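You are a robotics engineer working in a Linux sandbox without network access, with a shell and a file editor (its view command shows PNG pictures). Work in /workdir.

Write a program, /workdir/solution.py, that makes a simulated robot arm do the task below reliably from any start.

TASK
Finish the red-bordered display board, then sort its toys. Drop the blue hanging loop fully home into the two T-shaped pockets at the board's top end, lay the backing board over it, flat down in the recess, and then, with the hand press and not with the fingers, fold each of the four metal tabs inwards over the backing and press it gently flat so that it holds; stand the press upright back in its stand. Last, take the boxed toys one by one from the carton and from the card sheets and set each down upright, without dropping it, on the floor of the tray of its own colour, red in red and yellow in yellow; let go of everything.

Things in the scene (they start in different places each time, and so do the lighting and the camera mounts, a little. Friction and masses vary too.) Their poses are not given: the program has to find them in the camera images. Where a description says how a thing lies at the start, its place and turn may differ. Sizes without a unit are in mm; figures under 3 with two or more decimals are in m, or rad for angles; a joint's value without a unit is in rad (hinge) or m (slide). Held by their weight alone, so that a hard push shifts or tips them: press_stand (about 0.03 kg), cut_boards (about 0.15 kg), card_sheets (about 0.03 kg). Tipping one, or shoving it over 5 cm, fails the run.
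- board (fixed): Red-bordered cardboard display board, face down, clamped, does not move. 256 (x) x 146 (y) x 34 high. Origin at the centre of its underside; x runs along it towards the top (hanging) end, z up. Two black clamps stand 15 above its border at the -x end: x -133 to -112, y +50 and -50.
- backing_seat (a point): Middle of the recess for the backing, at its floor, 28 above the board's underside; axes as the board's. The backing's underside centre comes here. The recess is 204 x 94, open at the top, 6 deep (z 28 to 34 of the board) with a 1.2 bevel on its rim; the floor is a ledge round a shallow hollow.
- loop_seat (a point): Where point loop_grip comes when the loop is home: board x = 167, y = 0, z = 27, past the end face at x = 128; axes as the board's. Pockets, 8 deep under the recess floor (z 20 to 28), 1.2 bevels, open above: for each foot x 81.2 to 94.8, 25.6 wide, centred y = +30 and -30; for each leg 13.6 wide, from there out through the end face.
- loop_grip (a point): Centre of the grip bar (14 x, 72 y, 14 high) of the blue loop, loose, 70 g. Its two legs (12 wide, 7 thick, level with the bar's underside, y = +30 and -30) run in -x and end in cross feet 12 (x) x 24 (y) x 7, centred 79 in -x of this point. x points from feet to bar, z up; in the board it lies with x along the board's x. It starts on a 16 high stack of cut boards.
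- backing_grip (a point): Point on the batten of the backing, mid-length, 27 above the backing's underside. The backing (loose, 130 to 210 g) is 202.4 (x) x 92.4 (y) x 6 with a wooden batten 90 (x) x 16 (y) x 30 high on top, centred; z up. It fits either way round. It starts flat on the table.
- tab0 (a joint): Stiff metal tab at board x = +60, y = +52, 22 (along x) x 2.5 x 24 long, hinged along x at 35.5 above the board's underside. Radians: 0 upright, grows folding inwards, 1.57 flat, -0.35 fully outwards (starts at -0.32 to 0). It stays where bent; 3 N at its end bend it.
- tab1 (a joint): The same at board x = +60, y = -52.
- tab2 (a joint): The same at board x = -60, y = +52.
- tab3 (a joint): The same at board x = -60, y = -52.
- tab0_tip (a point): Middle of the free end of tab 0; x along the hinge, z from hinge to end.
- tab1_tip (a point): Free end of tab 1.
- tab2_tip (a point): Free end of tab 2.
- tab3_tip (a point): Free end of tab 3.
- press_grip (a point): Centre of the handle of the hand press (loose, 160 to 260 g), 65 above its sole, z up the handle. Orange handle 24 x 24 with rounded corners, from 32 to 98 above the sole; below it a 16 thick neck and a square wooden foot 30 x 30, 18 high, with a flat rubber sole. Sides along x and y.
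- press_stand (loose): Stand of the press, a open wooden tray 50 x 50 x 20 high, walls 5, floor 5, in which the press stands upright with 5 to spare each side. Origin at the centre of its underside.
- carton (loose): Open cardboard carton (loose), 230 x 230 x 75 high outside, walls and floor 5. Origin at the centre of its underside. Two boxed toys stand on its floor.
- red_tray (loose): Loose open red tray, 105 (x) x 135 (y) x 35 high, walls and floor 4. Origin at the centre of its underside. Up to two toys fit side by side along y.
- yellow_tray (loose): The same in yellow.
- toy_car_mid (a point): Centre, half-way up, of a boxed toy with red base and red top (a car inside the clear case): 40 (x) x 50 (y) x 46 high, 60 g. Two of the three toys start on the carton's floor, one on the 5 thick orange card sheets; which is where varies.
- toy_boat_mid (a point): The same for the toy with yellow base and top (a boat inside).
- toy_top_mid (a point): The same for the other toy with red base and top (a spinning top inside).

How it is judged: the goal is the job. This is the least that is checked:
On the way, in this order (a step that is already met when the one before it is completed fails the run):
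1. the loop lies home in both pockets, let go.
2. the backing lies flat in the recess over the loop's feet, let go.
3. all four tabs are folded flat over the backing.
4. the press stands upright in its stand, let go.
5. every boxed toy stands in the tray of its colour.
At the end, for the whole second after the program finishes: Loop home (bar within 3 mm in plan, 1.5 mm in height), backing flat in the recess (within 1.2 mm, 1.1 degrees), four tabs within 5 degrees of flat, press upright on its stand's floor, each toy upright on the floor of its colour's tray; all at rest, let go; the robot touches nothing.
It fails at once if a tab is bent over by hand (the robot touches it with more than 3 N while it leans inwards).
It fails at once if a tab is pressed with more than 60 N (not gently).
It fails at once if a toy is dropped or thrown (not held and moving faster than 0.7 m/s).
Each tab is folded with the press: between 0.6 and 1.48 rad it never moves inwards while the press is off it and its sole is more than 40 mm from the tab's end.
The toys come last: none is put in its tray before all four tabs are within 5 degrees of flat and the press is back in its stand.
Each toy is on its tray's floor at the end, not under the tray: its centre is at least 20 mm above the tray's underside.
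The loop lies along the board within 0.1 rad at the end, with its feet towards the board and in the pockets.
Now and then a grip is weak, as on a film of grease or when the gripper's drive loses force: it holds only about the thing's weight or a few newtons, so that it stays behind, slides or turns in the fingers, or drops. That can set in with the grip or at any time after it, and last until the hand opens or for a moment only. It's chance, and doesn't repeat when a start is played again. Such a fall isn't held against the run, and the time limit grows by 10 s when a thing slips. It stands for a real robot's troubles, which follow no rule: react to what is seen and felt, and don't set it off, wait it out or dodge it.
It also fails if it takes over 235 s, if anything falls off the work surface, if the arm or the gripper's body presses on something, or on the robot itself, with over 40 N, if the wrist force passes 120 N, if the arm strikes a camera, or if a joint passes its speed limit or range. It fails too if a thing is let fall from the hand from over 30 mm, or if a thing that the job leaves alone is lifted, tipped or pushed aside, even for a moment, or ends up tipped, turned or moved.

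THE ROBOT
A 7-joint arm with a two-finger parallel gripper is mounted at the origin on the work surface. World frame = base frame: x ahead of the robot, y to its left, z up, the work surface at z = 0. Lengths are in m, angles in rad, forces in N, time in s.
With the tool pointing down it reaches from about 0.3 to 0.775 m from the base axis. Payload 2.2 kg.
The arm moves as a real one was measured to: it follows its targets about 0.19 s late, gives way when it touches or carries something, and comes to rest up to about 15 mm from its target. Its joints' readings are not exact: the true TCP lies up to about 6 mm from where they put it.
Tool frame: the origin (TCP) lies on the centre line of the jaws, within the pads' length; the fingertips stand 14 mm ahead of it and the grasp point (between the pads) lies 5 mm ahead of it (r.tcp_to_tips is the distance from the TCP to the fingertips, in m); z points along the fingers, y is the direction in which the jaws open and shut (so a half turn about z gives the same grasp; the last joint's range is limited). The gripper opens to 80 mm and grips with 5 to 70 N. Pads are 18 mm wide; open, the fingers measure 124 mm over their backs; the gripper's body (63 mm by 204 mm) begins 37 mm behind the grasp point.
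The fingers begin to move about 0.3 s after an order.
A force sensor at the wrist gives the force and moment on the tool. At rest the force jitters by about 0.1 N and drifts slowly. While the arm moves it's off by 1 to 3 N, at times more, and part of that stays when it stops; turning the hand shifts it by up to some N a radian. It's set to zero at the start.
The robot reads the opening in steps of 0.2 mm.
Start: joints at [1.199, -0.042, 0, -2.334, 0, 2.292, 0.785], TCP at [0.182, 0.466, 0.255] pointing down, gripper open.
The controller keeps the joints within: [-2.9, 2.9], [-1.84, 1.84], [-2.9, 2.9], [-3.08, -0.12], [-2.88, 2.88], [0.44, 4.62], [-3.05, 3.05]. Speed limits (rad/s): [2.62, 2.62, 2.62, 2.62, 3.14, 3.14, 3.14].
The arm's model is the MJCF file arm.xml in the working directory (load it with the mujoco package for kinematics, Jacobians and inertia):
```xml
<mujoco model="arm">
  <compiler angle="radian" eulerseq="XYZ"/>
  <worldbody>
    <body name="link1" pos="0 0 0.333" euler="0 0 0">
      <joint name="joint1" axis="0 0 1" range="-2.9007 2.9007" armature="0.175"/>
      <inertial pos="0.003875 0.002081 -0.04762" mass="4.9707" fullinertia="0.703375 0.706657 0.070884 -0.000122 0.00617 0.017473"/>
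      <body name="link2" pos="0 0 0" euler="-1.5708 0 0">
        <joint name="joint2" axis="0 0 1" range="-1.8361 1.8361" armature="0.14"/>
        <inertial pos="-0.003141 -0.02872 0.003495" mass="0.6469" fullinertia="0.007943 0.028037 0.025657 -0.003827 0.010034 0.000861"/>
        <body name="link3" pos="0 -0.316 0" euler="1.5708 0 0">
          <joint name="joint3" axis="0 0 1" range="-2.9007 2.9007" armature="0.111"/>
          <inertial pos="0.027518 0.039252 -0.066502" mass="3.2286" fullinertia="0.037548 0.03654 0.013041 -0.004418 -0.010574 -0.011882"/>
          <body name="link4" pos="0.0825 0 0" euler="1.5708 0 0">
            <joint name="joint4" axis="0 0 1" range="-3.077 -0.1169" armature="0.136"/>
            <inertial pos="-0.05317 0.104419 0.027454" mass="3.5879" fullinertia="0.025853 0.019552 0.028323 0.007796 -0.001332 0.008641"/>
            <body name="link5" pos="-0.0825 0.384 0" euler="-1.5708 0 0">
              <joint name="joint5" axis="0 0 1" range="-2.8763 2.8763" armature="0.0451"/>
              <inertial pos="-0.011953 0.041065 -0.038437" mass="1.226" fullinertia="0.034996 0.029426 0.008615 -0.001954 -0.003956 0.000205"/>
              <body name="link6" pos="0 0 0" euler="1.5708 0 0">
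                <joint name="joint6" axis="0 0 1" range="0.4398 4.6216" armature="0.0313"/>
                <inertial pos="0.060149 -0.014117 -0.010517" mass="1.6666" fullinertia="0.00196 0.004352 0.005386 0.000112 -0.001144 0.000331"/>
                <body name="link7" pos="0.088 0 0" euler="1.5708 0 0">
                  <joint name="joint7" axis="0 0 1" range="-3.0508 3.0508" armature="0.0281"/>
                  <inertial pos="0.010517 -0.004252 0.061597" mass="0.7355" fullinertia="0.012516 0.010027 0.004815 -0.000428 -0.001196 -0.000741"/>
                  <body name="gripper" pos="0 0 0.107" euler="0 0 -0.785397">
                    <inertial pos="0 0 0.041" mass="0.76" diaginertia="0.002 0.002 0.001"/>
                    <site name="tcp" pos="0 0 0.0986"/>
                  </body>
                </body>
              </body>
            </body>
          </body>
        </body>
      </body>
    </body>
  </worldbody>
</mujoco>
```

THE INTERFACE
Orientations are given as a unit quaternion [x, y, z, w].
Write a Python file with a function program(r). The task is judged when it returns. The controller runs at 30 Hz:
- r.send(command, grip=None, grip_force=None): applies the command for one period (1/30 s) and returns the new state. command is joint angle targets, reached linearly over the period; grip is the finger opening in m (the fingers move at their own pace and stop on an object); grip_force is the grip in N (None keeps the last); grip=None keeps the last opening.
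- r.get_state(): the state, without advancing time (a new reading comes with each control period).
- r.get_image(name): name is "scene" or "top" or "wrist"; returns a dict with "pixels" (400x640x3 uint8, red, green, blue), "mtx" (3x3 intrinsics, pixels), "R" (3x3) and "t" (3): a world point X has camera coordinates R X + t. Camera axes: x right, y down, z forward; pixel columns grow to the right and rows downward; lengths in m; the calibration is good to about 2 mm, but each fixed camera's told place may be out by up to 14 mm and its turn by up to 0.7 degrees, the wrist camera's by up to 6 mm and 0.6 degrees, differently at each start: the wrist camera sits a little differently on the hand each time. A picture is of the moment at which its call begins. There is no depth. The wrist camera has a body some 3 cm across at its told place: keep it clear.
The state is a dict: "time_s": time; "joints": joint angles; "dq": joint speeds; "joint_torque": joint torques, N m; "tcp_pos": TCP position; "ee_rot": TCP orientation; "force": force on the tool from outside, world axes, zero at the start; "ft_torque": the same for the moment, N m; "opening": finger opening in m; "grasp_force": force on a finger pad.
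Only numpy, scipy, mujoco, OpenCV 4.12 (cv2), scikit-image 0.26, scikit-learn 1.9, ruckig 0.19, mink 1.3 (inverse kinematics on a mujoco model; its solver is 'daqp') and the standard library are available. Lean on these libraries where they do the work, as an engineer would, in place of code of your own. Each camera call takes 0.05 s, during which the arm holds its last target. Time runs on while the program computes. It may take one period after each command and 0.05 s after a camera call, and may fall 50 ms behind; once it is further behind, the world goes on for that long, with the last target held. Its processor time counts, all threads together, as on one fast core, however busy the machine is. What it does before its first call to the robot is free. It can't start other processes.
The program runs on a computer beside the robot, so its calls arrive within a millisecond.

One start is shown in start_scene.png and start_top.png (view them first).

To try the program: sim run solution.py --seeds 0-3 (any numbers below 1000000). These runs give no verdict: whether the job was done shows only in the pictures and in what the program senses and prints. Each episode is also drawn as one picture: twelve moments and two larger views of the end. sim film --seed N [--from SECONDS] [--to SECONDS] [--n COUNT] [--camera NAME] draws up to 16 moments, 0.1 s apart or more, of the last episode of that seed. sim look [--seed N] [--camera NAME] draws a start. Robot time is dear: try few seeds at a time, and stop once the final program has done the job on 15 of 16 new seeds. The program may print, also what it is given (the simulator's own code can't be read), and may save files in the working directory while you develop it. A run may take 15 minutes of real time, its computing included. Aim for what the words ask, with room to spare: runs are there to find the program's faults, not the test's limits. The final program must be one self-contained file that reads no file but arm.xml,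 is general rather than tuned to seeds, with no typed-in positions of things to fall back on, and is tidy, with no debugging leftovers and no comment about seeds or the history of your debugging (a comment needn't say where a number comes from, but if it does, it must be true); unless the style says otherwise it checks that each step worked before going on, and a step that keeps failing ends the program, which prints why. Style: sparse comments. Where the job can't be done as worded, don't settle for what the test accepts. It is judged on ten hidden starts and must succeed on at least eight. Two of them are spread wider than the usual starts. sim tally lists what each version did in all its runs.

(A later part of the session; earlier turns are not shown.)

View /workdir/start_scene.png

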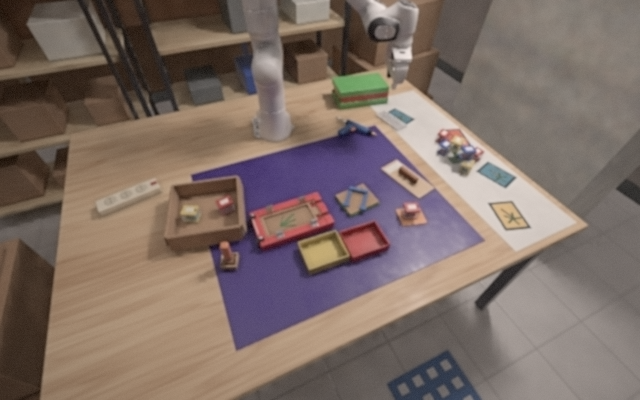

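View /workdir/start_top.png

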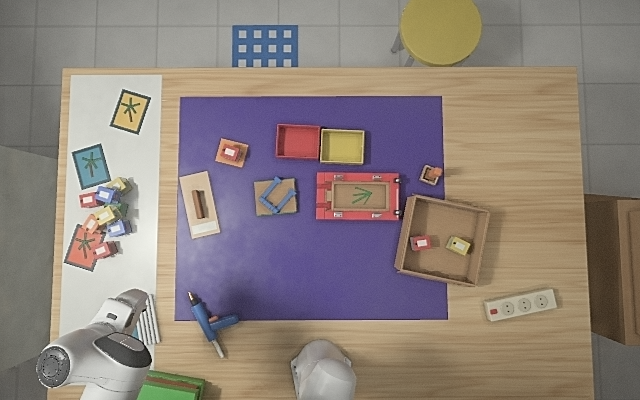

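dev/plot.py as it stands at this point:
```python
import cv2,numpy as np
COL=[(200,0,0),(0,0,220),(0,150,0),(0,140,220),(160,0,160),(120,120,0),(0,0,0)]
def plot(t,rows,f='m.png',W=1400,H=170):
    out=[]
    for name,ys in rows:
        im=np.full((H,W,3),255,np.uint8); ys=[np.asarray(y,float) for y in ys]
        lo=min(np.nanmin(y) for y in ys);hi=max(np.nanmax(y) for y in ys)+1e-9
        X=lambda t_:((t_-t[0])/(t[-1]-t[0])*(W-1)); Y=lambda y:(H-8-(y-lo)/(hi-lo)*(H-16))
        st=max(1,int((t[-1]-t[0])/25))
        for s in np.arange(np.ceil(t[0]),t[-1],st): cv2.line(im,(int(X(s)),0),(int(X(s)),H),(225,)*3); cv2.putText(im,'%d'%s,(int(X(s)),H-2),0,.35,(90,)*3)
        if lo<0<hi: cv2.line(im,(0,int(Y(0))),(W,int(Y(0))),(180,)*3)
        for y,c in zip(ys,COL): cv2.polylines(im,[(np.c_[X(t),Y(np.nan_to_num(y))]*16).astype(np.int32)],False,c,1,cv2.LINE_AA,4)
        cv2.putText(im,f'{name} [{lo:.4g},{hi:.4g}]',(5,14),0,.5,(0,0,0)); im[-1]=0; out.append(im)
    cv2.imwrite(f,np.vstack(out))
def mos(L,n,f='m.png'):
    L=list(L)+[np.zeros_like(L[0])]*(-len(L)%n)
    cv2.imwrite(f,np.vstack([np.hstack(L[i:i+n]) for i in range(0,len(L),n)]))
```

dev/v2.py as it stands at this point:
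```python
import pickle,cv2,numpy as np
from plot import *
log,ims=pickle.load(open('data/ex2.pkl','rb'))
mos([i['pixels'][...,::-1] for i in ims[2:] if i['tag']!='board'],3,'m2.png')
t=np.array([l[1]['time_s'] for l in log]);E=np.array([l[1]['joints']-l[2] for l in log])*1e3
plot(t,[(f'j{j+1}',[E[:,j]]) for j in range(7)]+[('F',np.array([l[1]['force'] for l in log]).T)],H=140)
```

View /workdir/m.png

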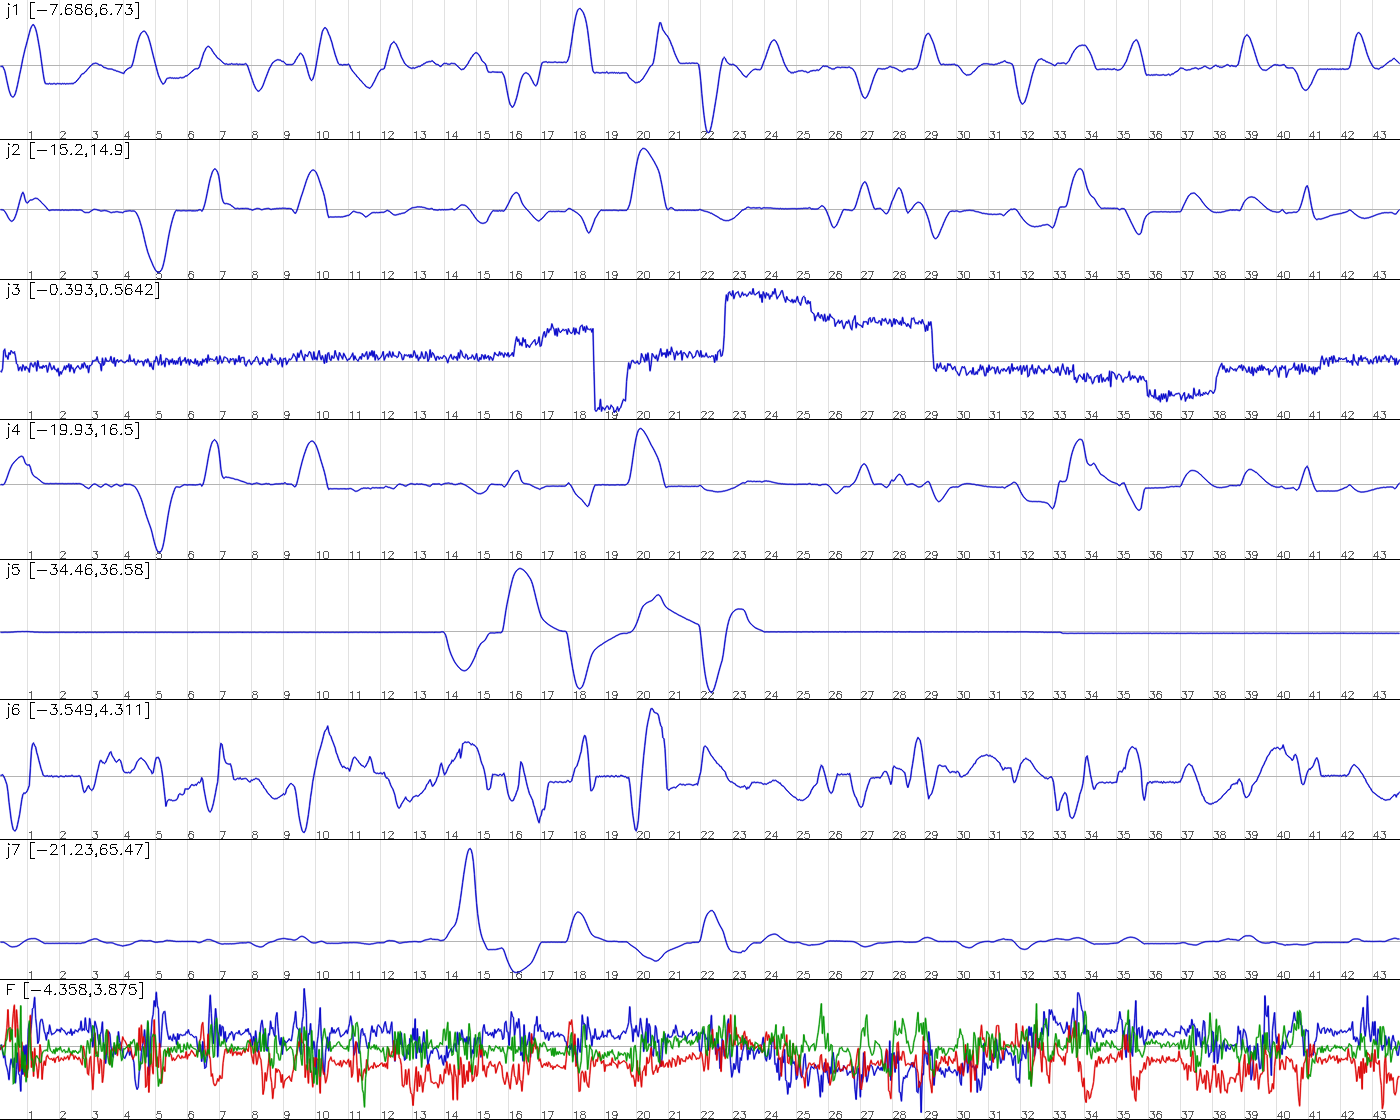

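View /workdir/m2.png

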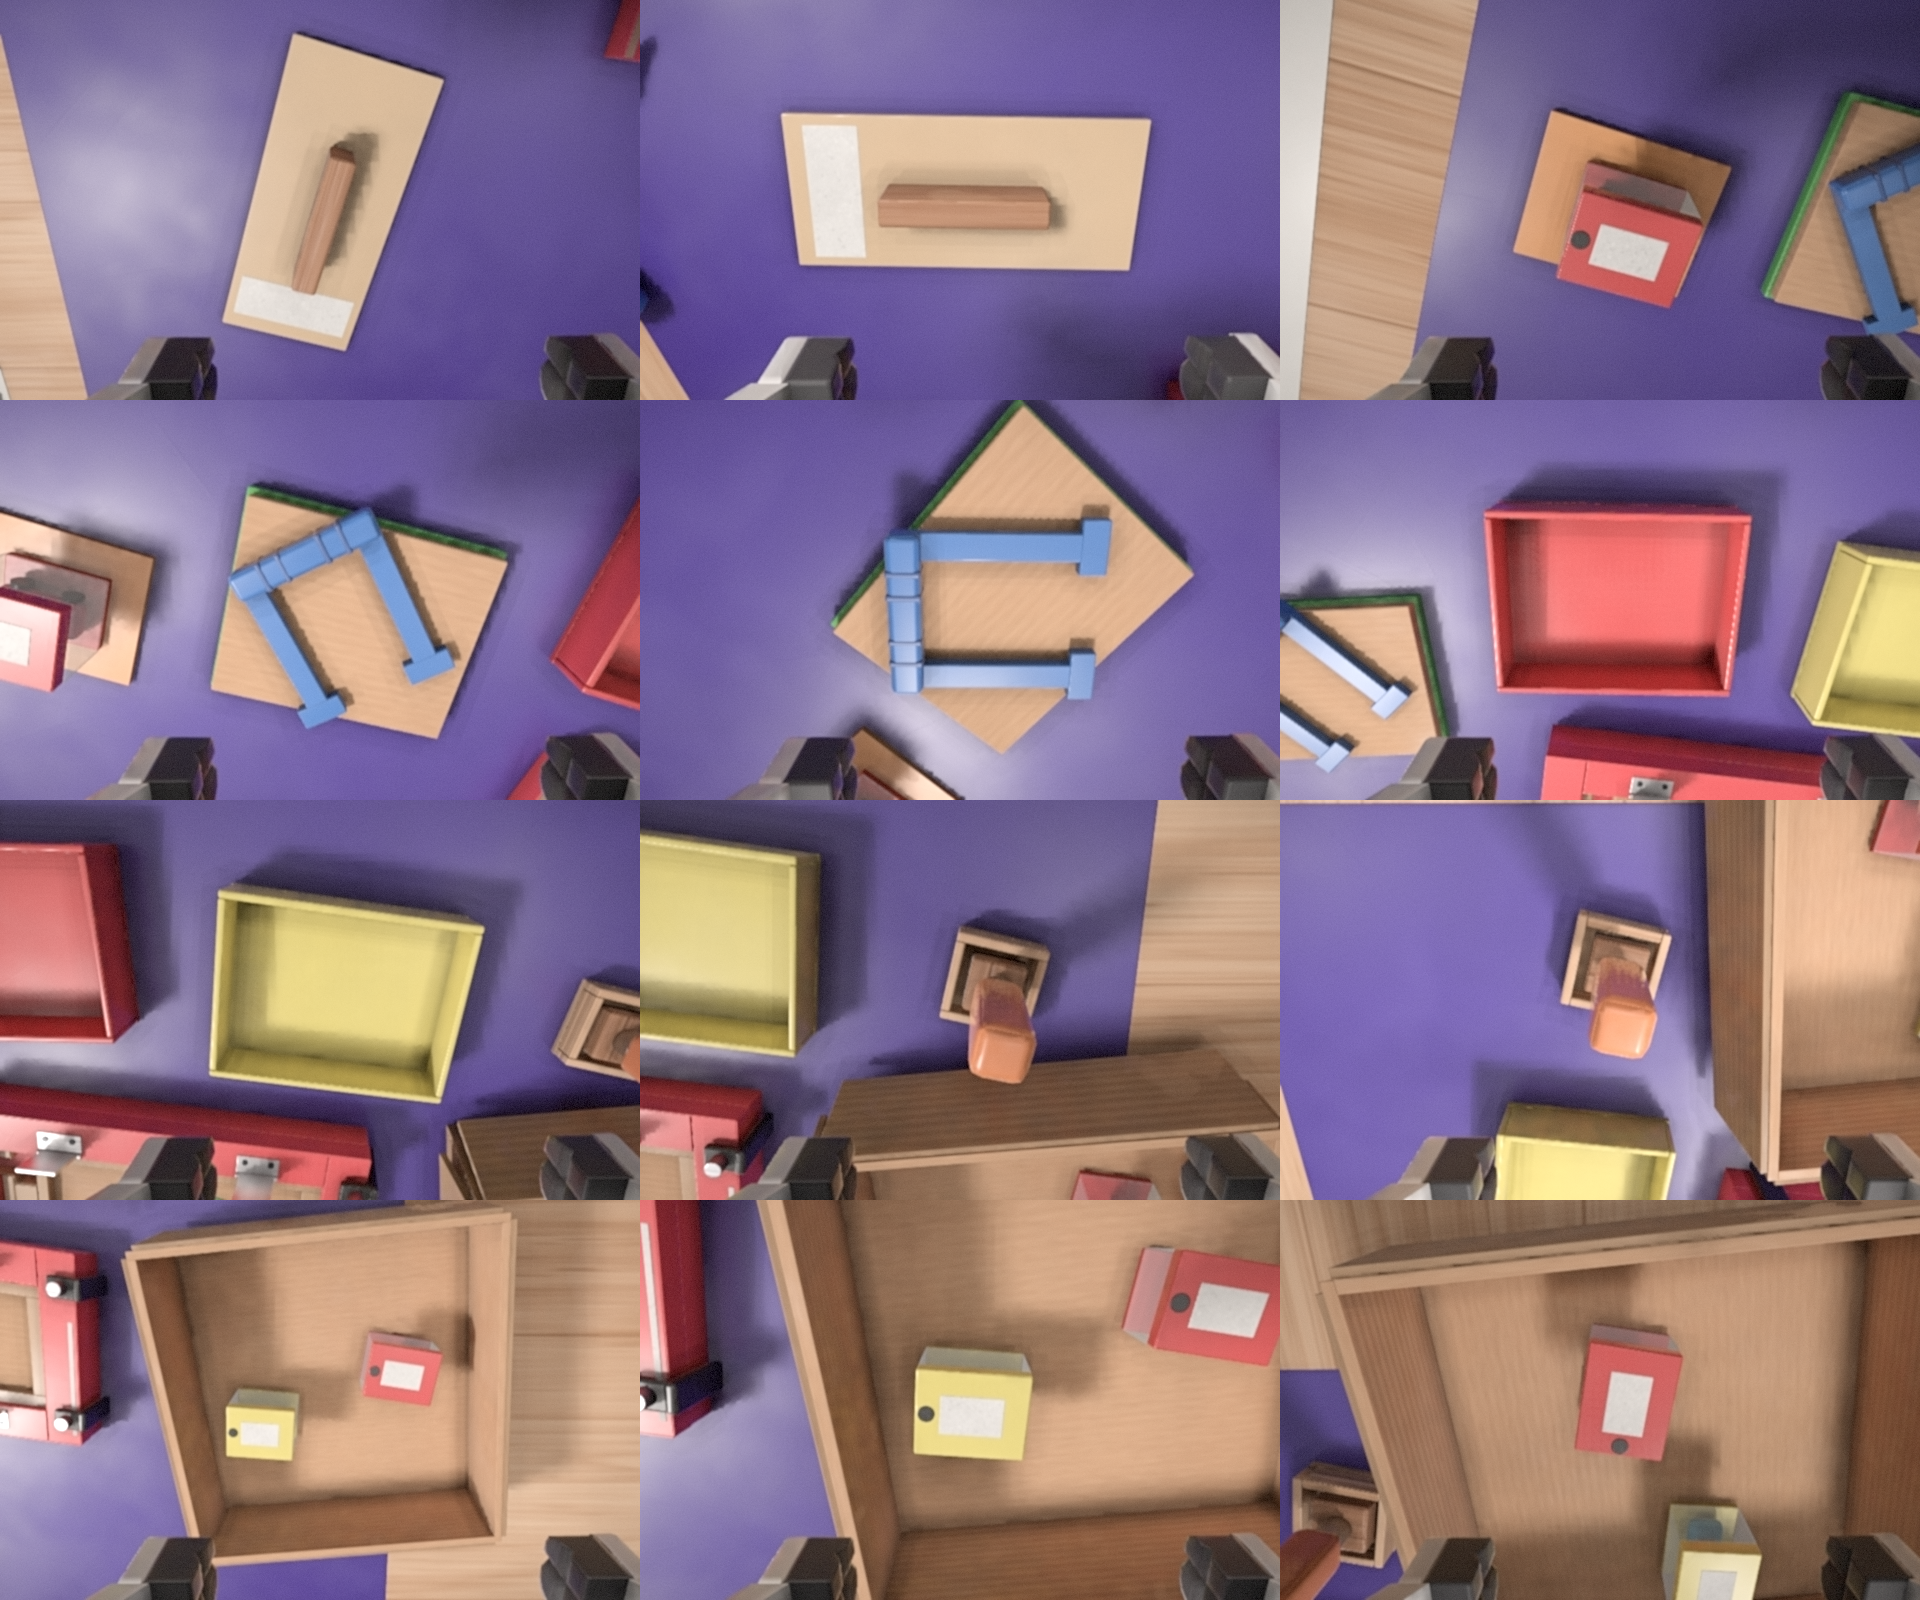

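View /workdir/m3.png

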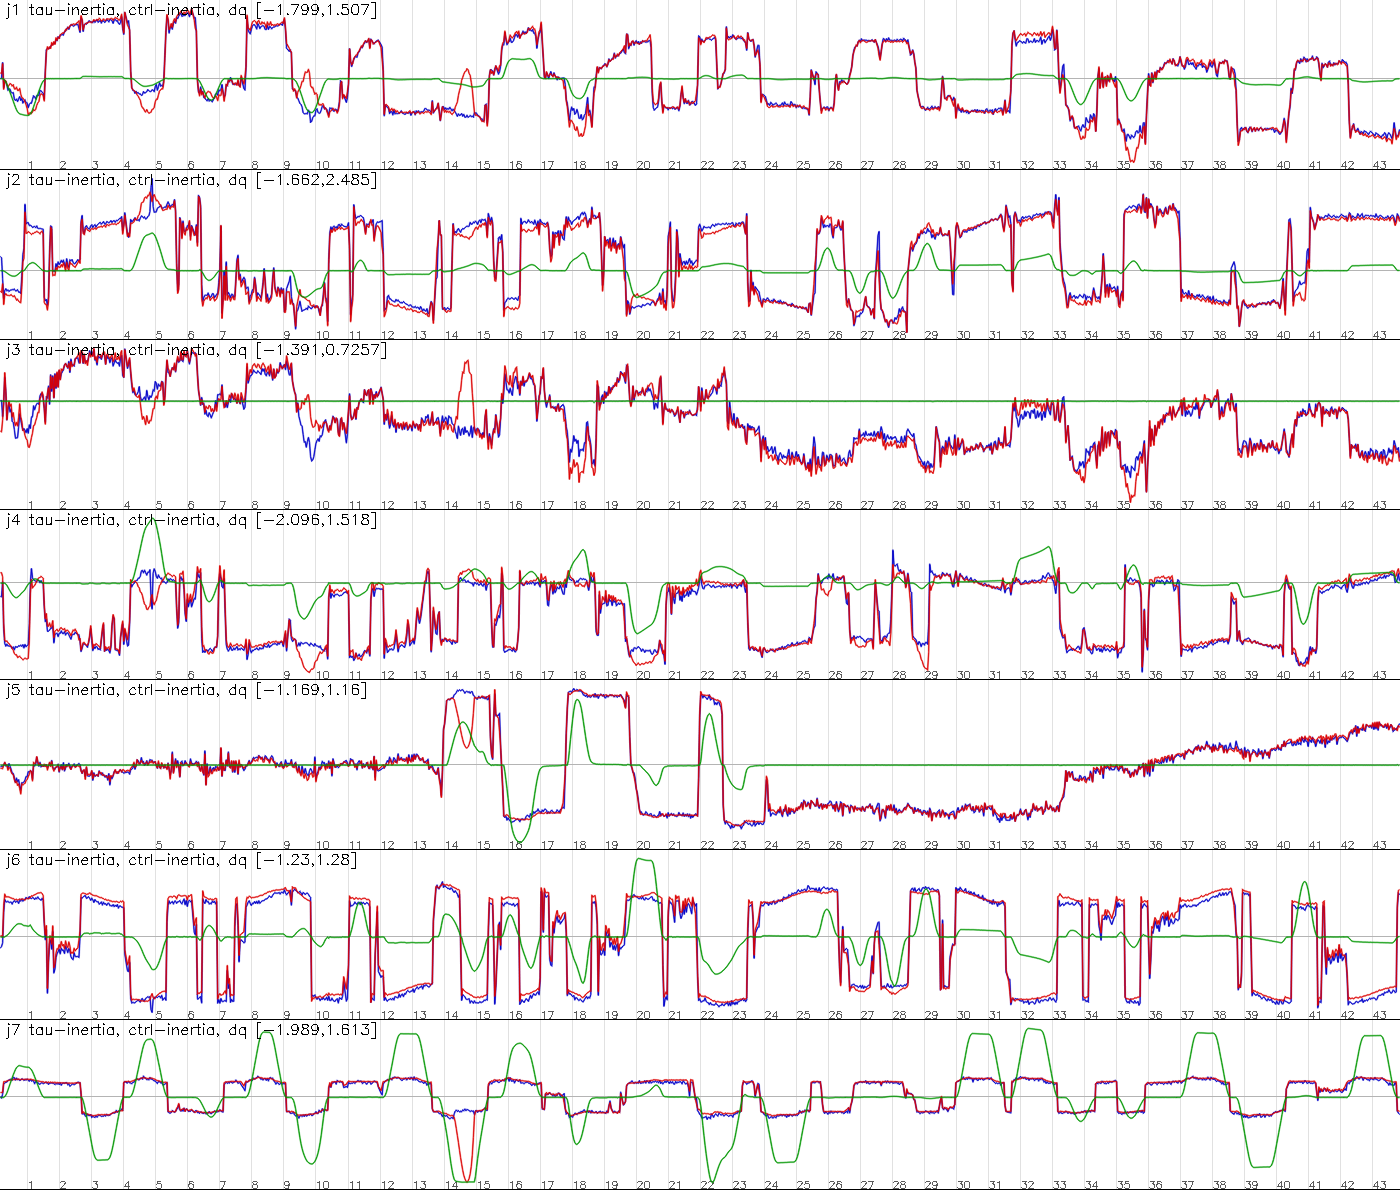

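```bash
cd /workdir; sed -i 's/DQ = np.diag(.*/DQ = np.diag([5.6, 7.3, 5.5, 5.5, 3.7, 1.9, 1.2])/; s/FRICTION = np.array(.*/FRICTION = np.array([0.75, 1.15, 0.75, 0.75, 0.85, 0.8, 0.33])/' dev/p_arm.py
cat > dev/p_vis.py <<'E'


# ---------------------------------------------------------------- vision

RED, YELLOW, BLUE, WARM, LIGHT, PALE = range(6)


def channels(pixels):
    """Colour features, scaled so that a clear edge is a step of about one."""
    r, g, b = cv2.split(pixels.astype(np.float32))
    total = r + g + b + 30
    return np.stack([(r - g) / total * 7, (3 * g - 2 * r - b) / total * 7, (np.minimum(g, b) - r) / total * 8,
                     (r - b) / total * 8, np.log(total) * 4, np.log(np.minimum(g, b) + 10) * 3])


class View:
    def __init__(self, image, camera, joints=None, opening=None):
        self.K, self.camera, self.joints = np.array(image["mtx"]), camera, joints
        self.pixels = image["pixels"]
        self.maps = channels(self.pixels)
        self.free = np.zeros(self.pixels.shape[:2], np.uint8)
        self.free[3:-3, 3:-3] = 1

    def project(self, points, camera=None):
        camera = self.camera if camera is None else camera
        c = (points - camera[:3, 3]) @ (camera[:3, :3] @ self.K.T)
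        return c[..., :2] / np.maximum(c[..., 2:], 1e-3)

    def index(self, uv):
        h, w = self.free.shape
        return np.clip(uv[..., 1] + 0.5, 0, h - 1).astype(int), np.clip(uv[..., 0] + 0.5, 0, w - 1).astype(int)


class Shape:
    """Sample points along the edges of a thing, each with the colour step expected across it."""

    def __init__(self, *parts):
        rows = np.vstack(parts)
        self.points, self.normals, self.drop = rows[:, :3] * MM, rows[:, 3:6], rows[:, 6] * MM
        self.channel, self.sign = rows[:, 7].astype(int), rows[:, 8]

    def outline(self, eye):
        """The edge points seen from `eye`: where a side face shows, its foot is the edge."""
        facing = np.sum((eye[..., None, :] - self.points) * self.normals, -1) > 0
        return self.points - (facing * self.drop)[..., None] * UP


def edge(a, b, z, channel, sign=1, drop=0, step=5):
    """An edge from a to b (mm) at height z, the channel being higher (sign 1) on its left; its side face is `drop` deep."""
    a, b = np.array(a, float), np.array(b, float)
    length = np.linalg.norm(b - a)
    n = max(2, round(length / step))
    xy = a + (b - a) * (np.arange(n)[:, None] + 0.5) / n
    dx, dy = (b - a) / length
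    return np.c_[xy, np.tile([z, dy, -dx, 0, drop, channel, sign], (n, 1))]


def rectangle(sx, sy, z, channel, sign=1, drop=0, step=5, at=(0, 0)):
    corners = np.array([(-1, -1), (1, -1), (1, 1), (-1, 1)]) * (sx / 2, sy / 2) + at
    return np.vstack([edge(corners[i - 1], corners[i], z, channel, sign, drop, step) for i in range(4)])


def mirrored(*parts):
    rows = np.vstack(parts)
    return np.vstack([rows, rows * [1, -1, 1, 1, -1, 1, 1, 1, 1]])


def match_edges(view, shape, T, reach):
    """Find each edge point within `reach` pixels; returns model points, pixels, image normals and how many were sought."""
    points = shape.outline(apply(inv(T), view.camera[:3, 3]))
    uv = view.project(apply(T, points))
    along = view.project(apply(T, points + np.cross(UP, shape.normals) * MM)) - uv
    normal = along[:, ::-1] * (-1, 1) / np.linalg.norm(along, axis=1, keepdims=True)
    seen = view.free[view.index(uv)] > 0
    points, uv, normal = points[seen], uv[seen], normal[seen]
    s = np.arange(-reach - 1.5, reach + 1.75, 0.5)
    profile = 0
    for side in (-1, 0, 1):
        at = uv[:, None] + s[:, None] * normal[:, None] + side * normal[:, None, ::-1] * (-1, 1)
        layer = np.broadcast_to(shape.channel[seen, None], at.shape[:2])
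        profile = profile + map_coordinates(view.maps, [layer, at[..., 1], at[..., 0]], order=1, mode="nearest") / 3
    step, s = (profile[:, :-4] - profile[:, 4:]) * shape.sign[seen, None], s[2:-2]
    peak = (step[:, 1:-1] >= step[:, :-2]) & (step[:, 1:-1] > step[:, 2:])
    merit = peak * step[:, 1:-1] / (1 + (s[1:-1] / reach) ** 2)
    rows, best = np.arange(len(uv)), merit.argmax(1) + 1
    a, b, c = (step[rows, best + k] for k in (-1, 0, 1))
    offset = s[best] + 0.25 * (a - c) / np.minimum(a - 2 * b + c, -1e-6)
    good = merit.max(1, initial=0) > 0.12
    return points[good], (uv + offset[:, None] * normal)[good], normal[good], len(uv)


def misfit(view, T, match, camera=None):
    return np.sum((view.project(apply(T, match[0]), camera) - match[1]) * match[2], 1)


def nudge(T, d):
    """T shifted by d[:3] and turned about its origin by d[3:], both in world axes."""
    out = frame(T[:3, 3] + d[:3], d[3:])
    out[:3, :3] = out[:3, :3] @ T[:3, :3]
    return out


def robust(r):
    return np.sign(r) * np.sqrt(np.log1p(r * r))


def fit(views, shape, T, slack, reaches=(7, 4, 2.5)):
    """Refine a pose on the edges in the views; `slack` is the expected error of each of its six freedoms.

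    Returns the pose and the share of the edge points in view that agree with it."""
    d, slack = np.zeros(6), np.array(slack)
    for reach in reaches:
        matches = [match_edges(v, shape, nudge(T, d * slack), reach) for v in views]

        def errors(x):
            pose = nudge(T, x * slack)
            return np.concatenate([misfit(v, pose, m) for v, m in zip(views, matches)])

        d = least_squares(lambda x: np.r_[robust(errors(x) * 4 / reach), x], d, method="lm", max_nfev=60, xtol=1e-4, ftol=1e-4).x
    return nudge(T, d * slack), np.sum(np.abs(errors(d)) < 1.5) / max(12, sum(m[3] for m in matches))
E
cat > dev/common.py <<'E'
import pickle,sys,time
exec(open('dev/p_arm.py').read()+open('dev/p_vis.py').read())
from plot import *
np.set_printoptions(precision=2,suppress=True,linewidth=170)
def cam_of(im):
    C=np.eye(4);C[:3,:3]=im['R'];C[:3,3]=im['t'];return inv(C)
def draw(v,shape,T,sc=1,im=None):
    if im is None: im=cv2.resize(v.pixels[...,::-1],None,fx=sc,fy=sc,interpolation=cv2.INTER_CUBIC)
    for u in v.project(apply(T,shape.outline(apply(inv(T),v.camera[:3,3])))):
        if np.abs(u).max()<3000: cv2.circle(im,tuple(int(x) for x in ((u+.5)*sc-.5)*16),16,(0,255,0),-1,cv2.LINE_AA,4)
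    return im
def rect(v,T,z,hx,hy,res=.25):
    X,Y=np.meshgrid(np.arange(-hx,hx+res/2,res),np.arange(hy,-hy-res/2,-res))
    u=v.project(apply(T,np.dstack([X,Y,X*0+z])*MM)).astype('f4')
    im=cv2.remap(v.pixels[...,::-1].copy(),u[...,0],u[...,1],cv2.INTER_CUBIC)
    for x in range(-int(hx/10)*10,hx,10): i=int((x+hx)/res); cv2.line(im,(i,0),(i,8),(0,255,0)); cv2.putText(im,str(x),(i-8,20),0,.33,(0,255,0))
    for y in range(-int(hy/10)*10,hy,10): i=int((hy-y)/res); cv2.line(im,(0,i),(8,i),(0,255,0)); cv2.putText(im,str(y),(10,i+3),0,.33,(0,255,0))
    return im
E
cat > dev/b1.py <<'E'
from common import *
log,ims=pickle.load(open('data/ex2.pkl','rb'))
B=Shape(rectangle(256,146,34,RED,drop=34))
T0=flat(.52,-.03,0,1.42);out=[]
for im in ims:
    if im['tag']=='board':
        v=View(im,cam_of(im)); T,q=fit([v],B,T0,[.02,.02,.01,1e-5,1e-5,.1],(25,15,8,4,2.5)); T0=T
        print(T[:3,3]*1e3,yaw_of(T)*57.3,q); out.append((v,T))
mos([draw(v,B,T) for v,T in out[:6]],3)
mos([rect(*out[k],34,140,85) for k in (1,8)],1,'m2.png')
E
python dev/b1.py
```

```text
[513.15 -34.13   7.93] 81.79981930544467 0.8375
[513.83 -33.38   7.47] 81.9021108128469 0.7948717948717948
[516.08 -34.48  11.72] 81.76110953936565 0.9426229508196722
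[510.47 -38.33   5.09] 81.54612324023526 0.8
[513.5  -29.11   6.99] 82.10554838111126 0.7875
[513.68 -32.87   3.16] 81.87856862429174 0.64375
[512.59 -29.49  12.4 ] 82.00672395535881 0.74375
[519.24 -24.43  12.55] 81.80296862145208 0.8852459016393442
[519.64 -33.28  10.38] 82.00182772416557 0.83125
[518.16 -29.91   9.66] 81.82504500553742 0.7218045112781954
[519.7  -33.3   10.33] 81.98205556406737 0.80625
[522.96 -36.01  12.34] 81.83705757034194 0.89375
[519.64 -33.51  10.57] 82.06979251887492 0.8
[517.39 -33.32   9.1 ] 82.01880961271503 0.9142857142857143
```

View /workdir/m.png

View /workdir/m2.png

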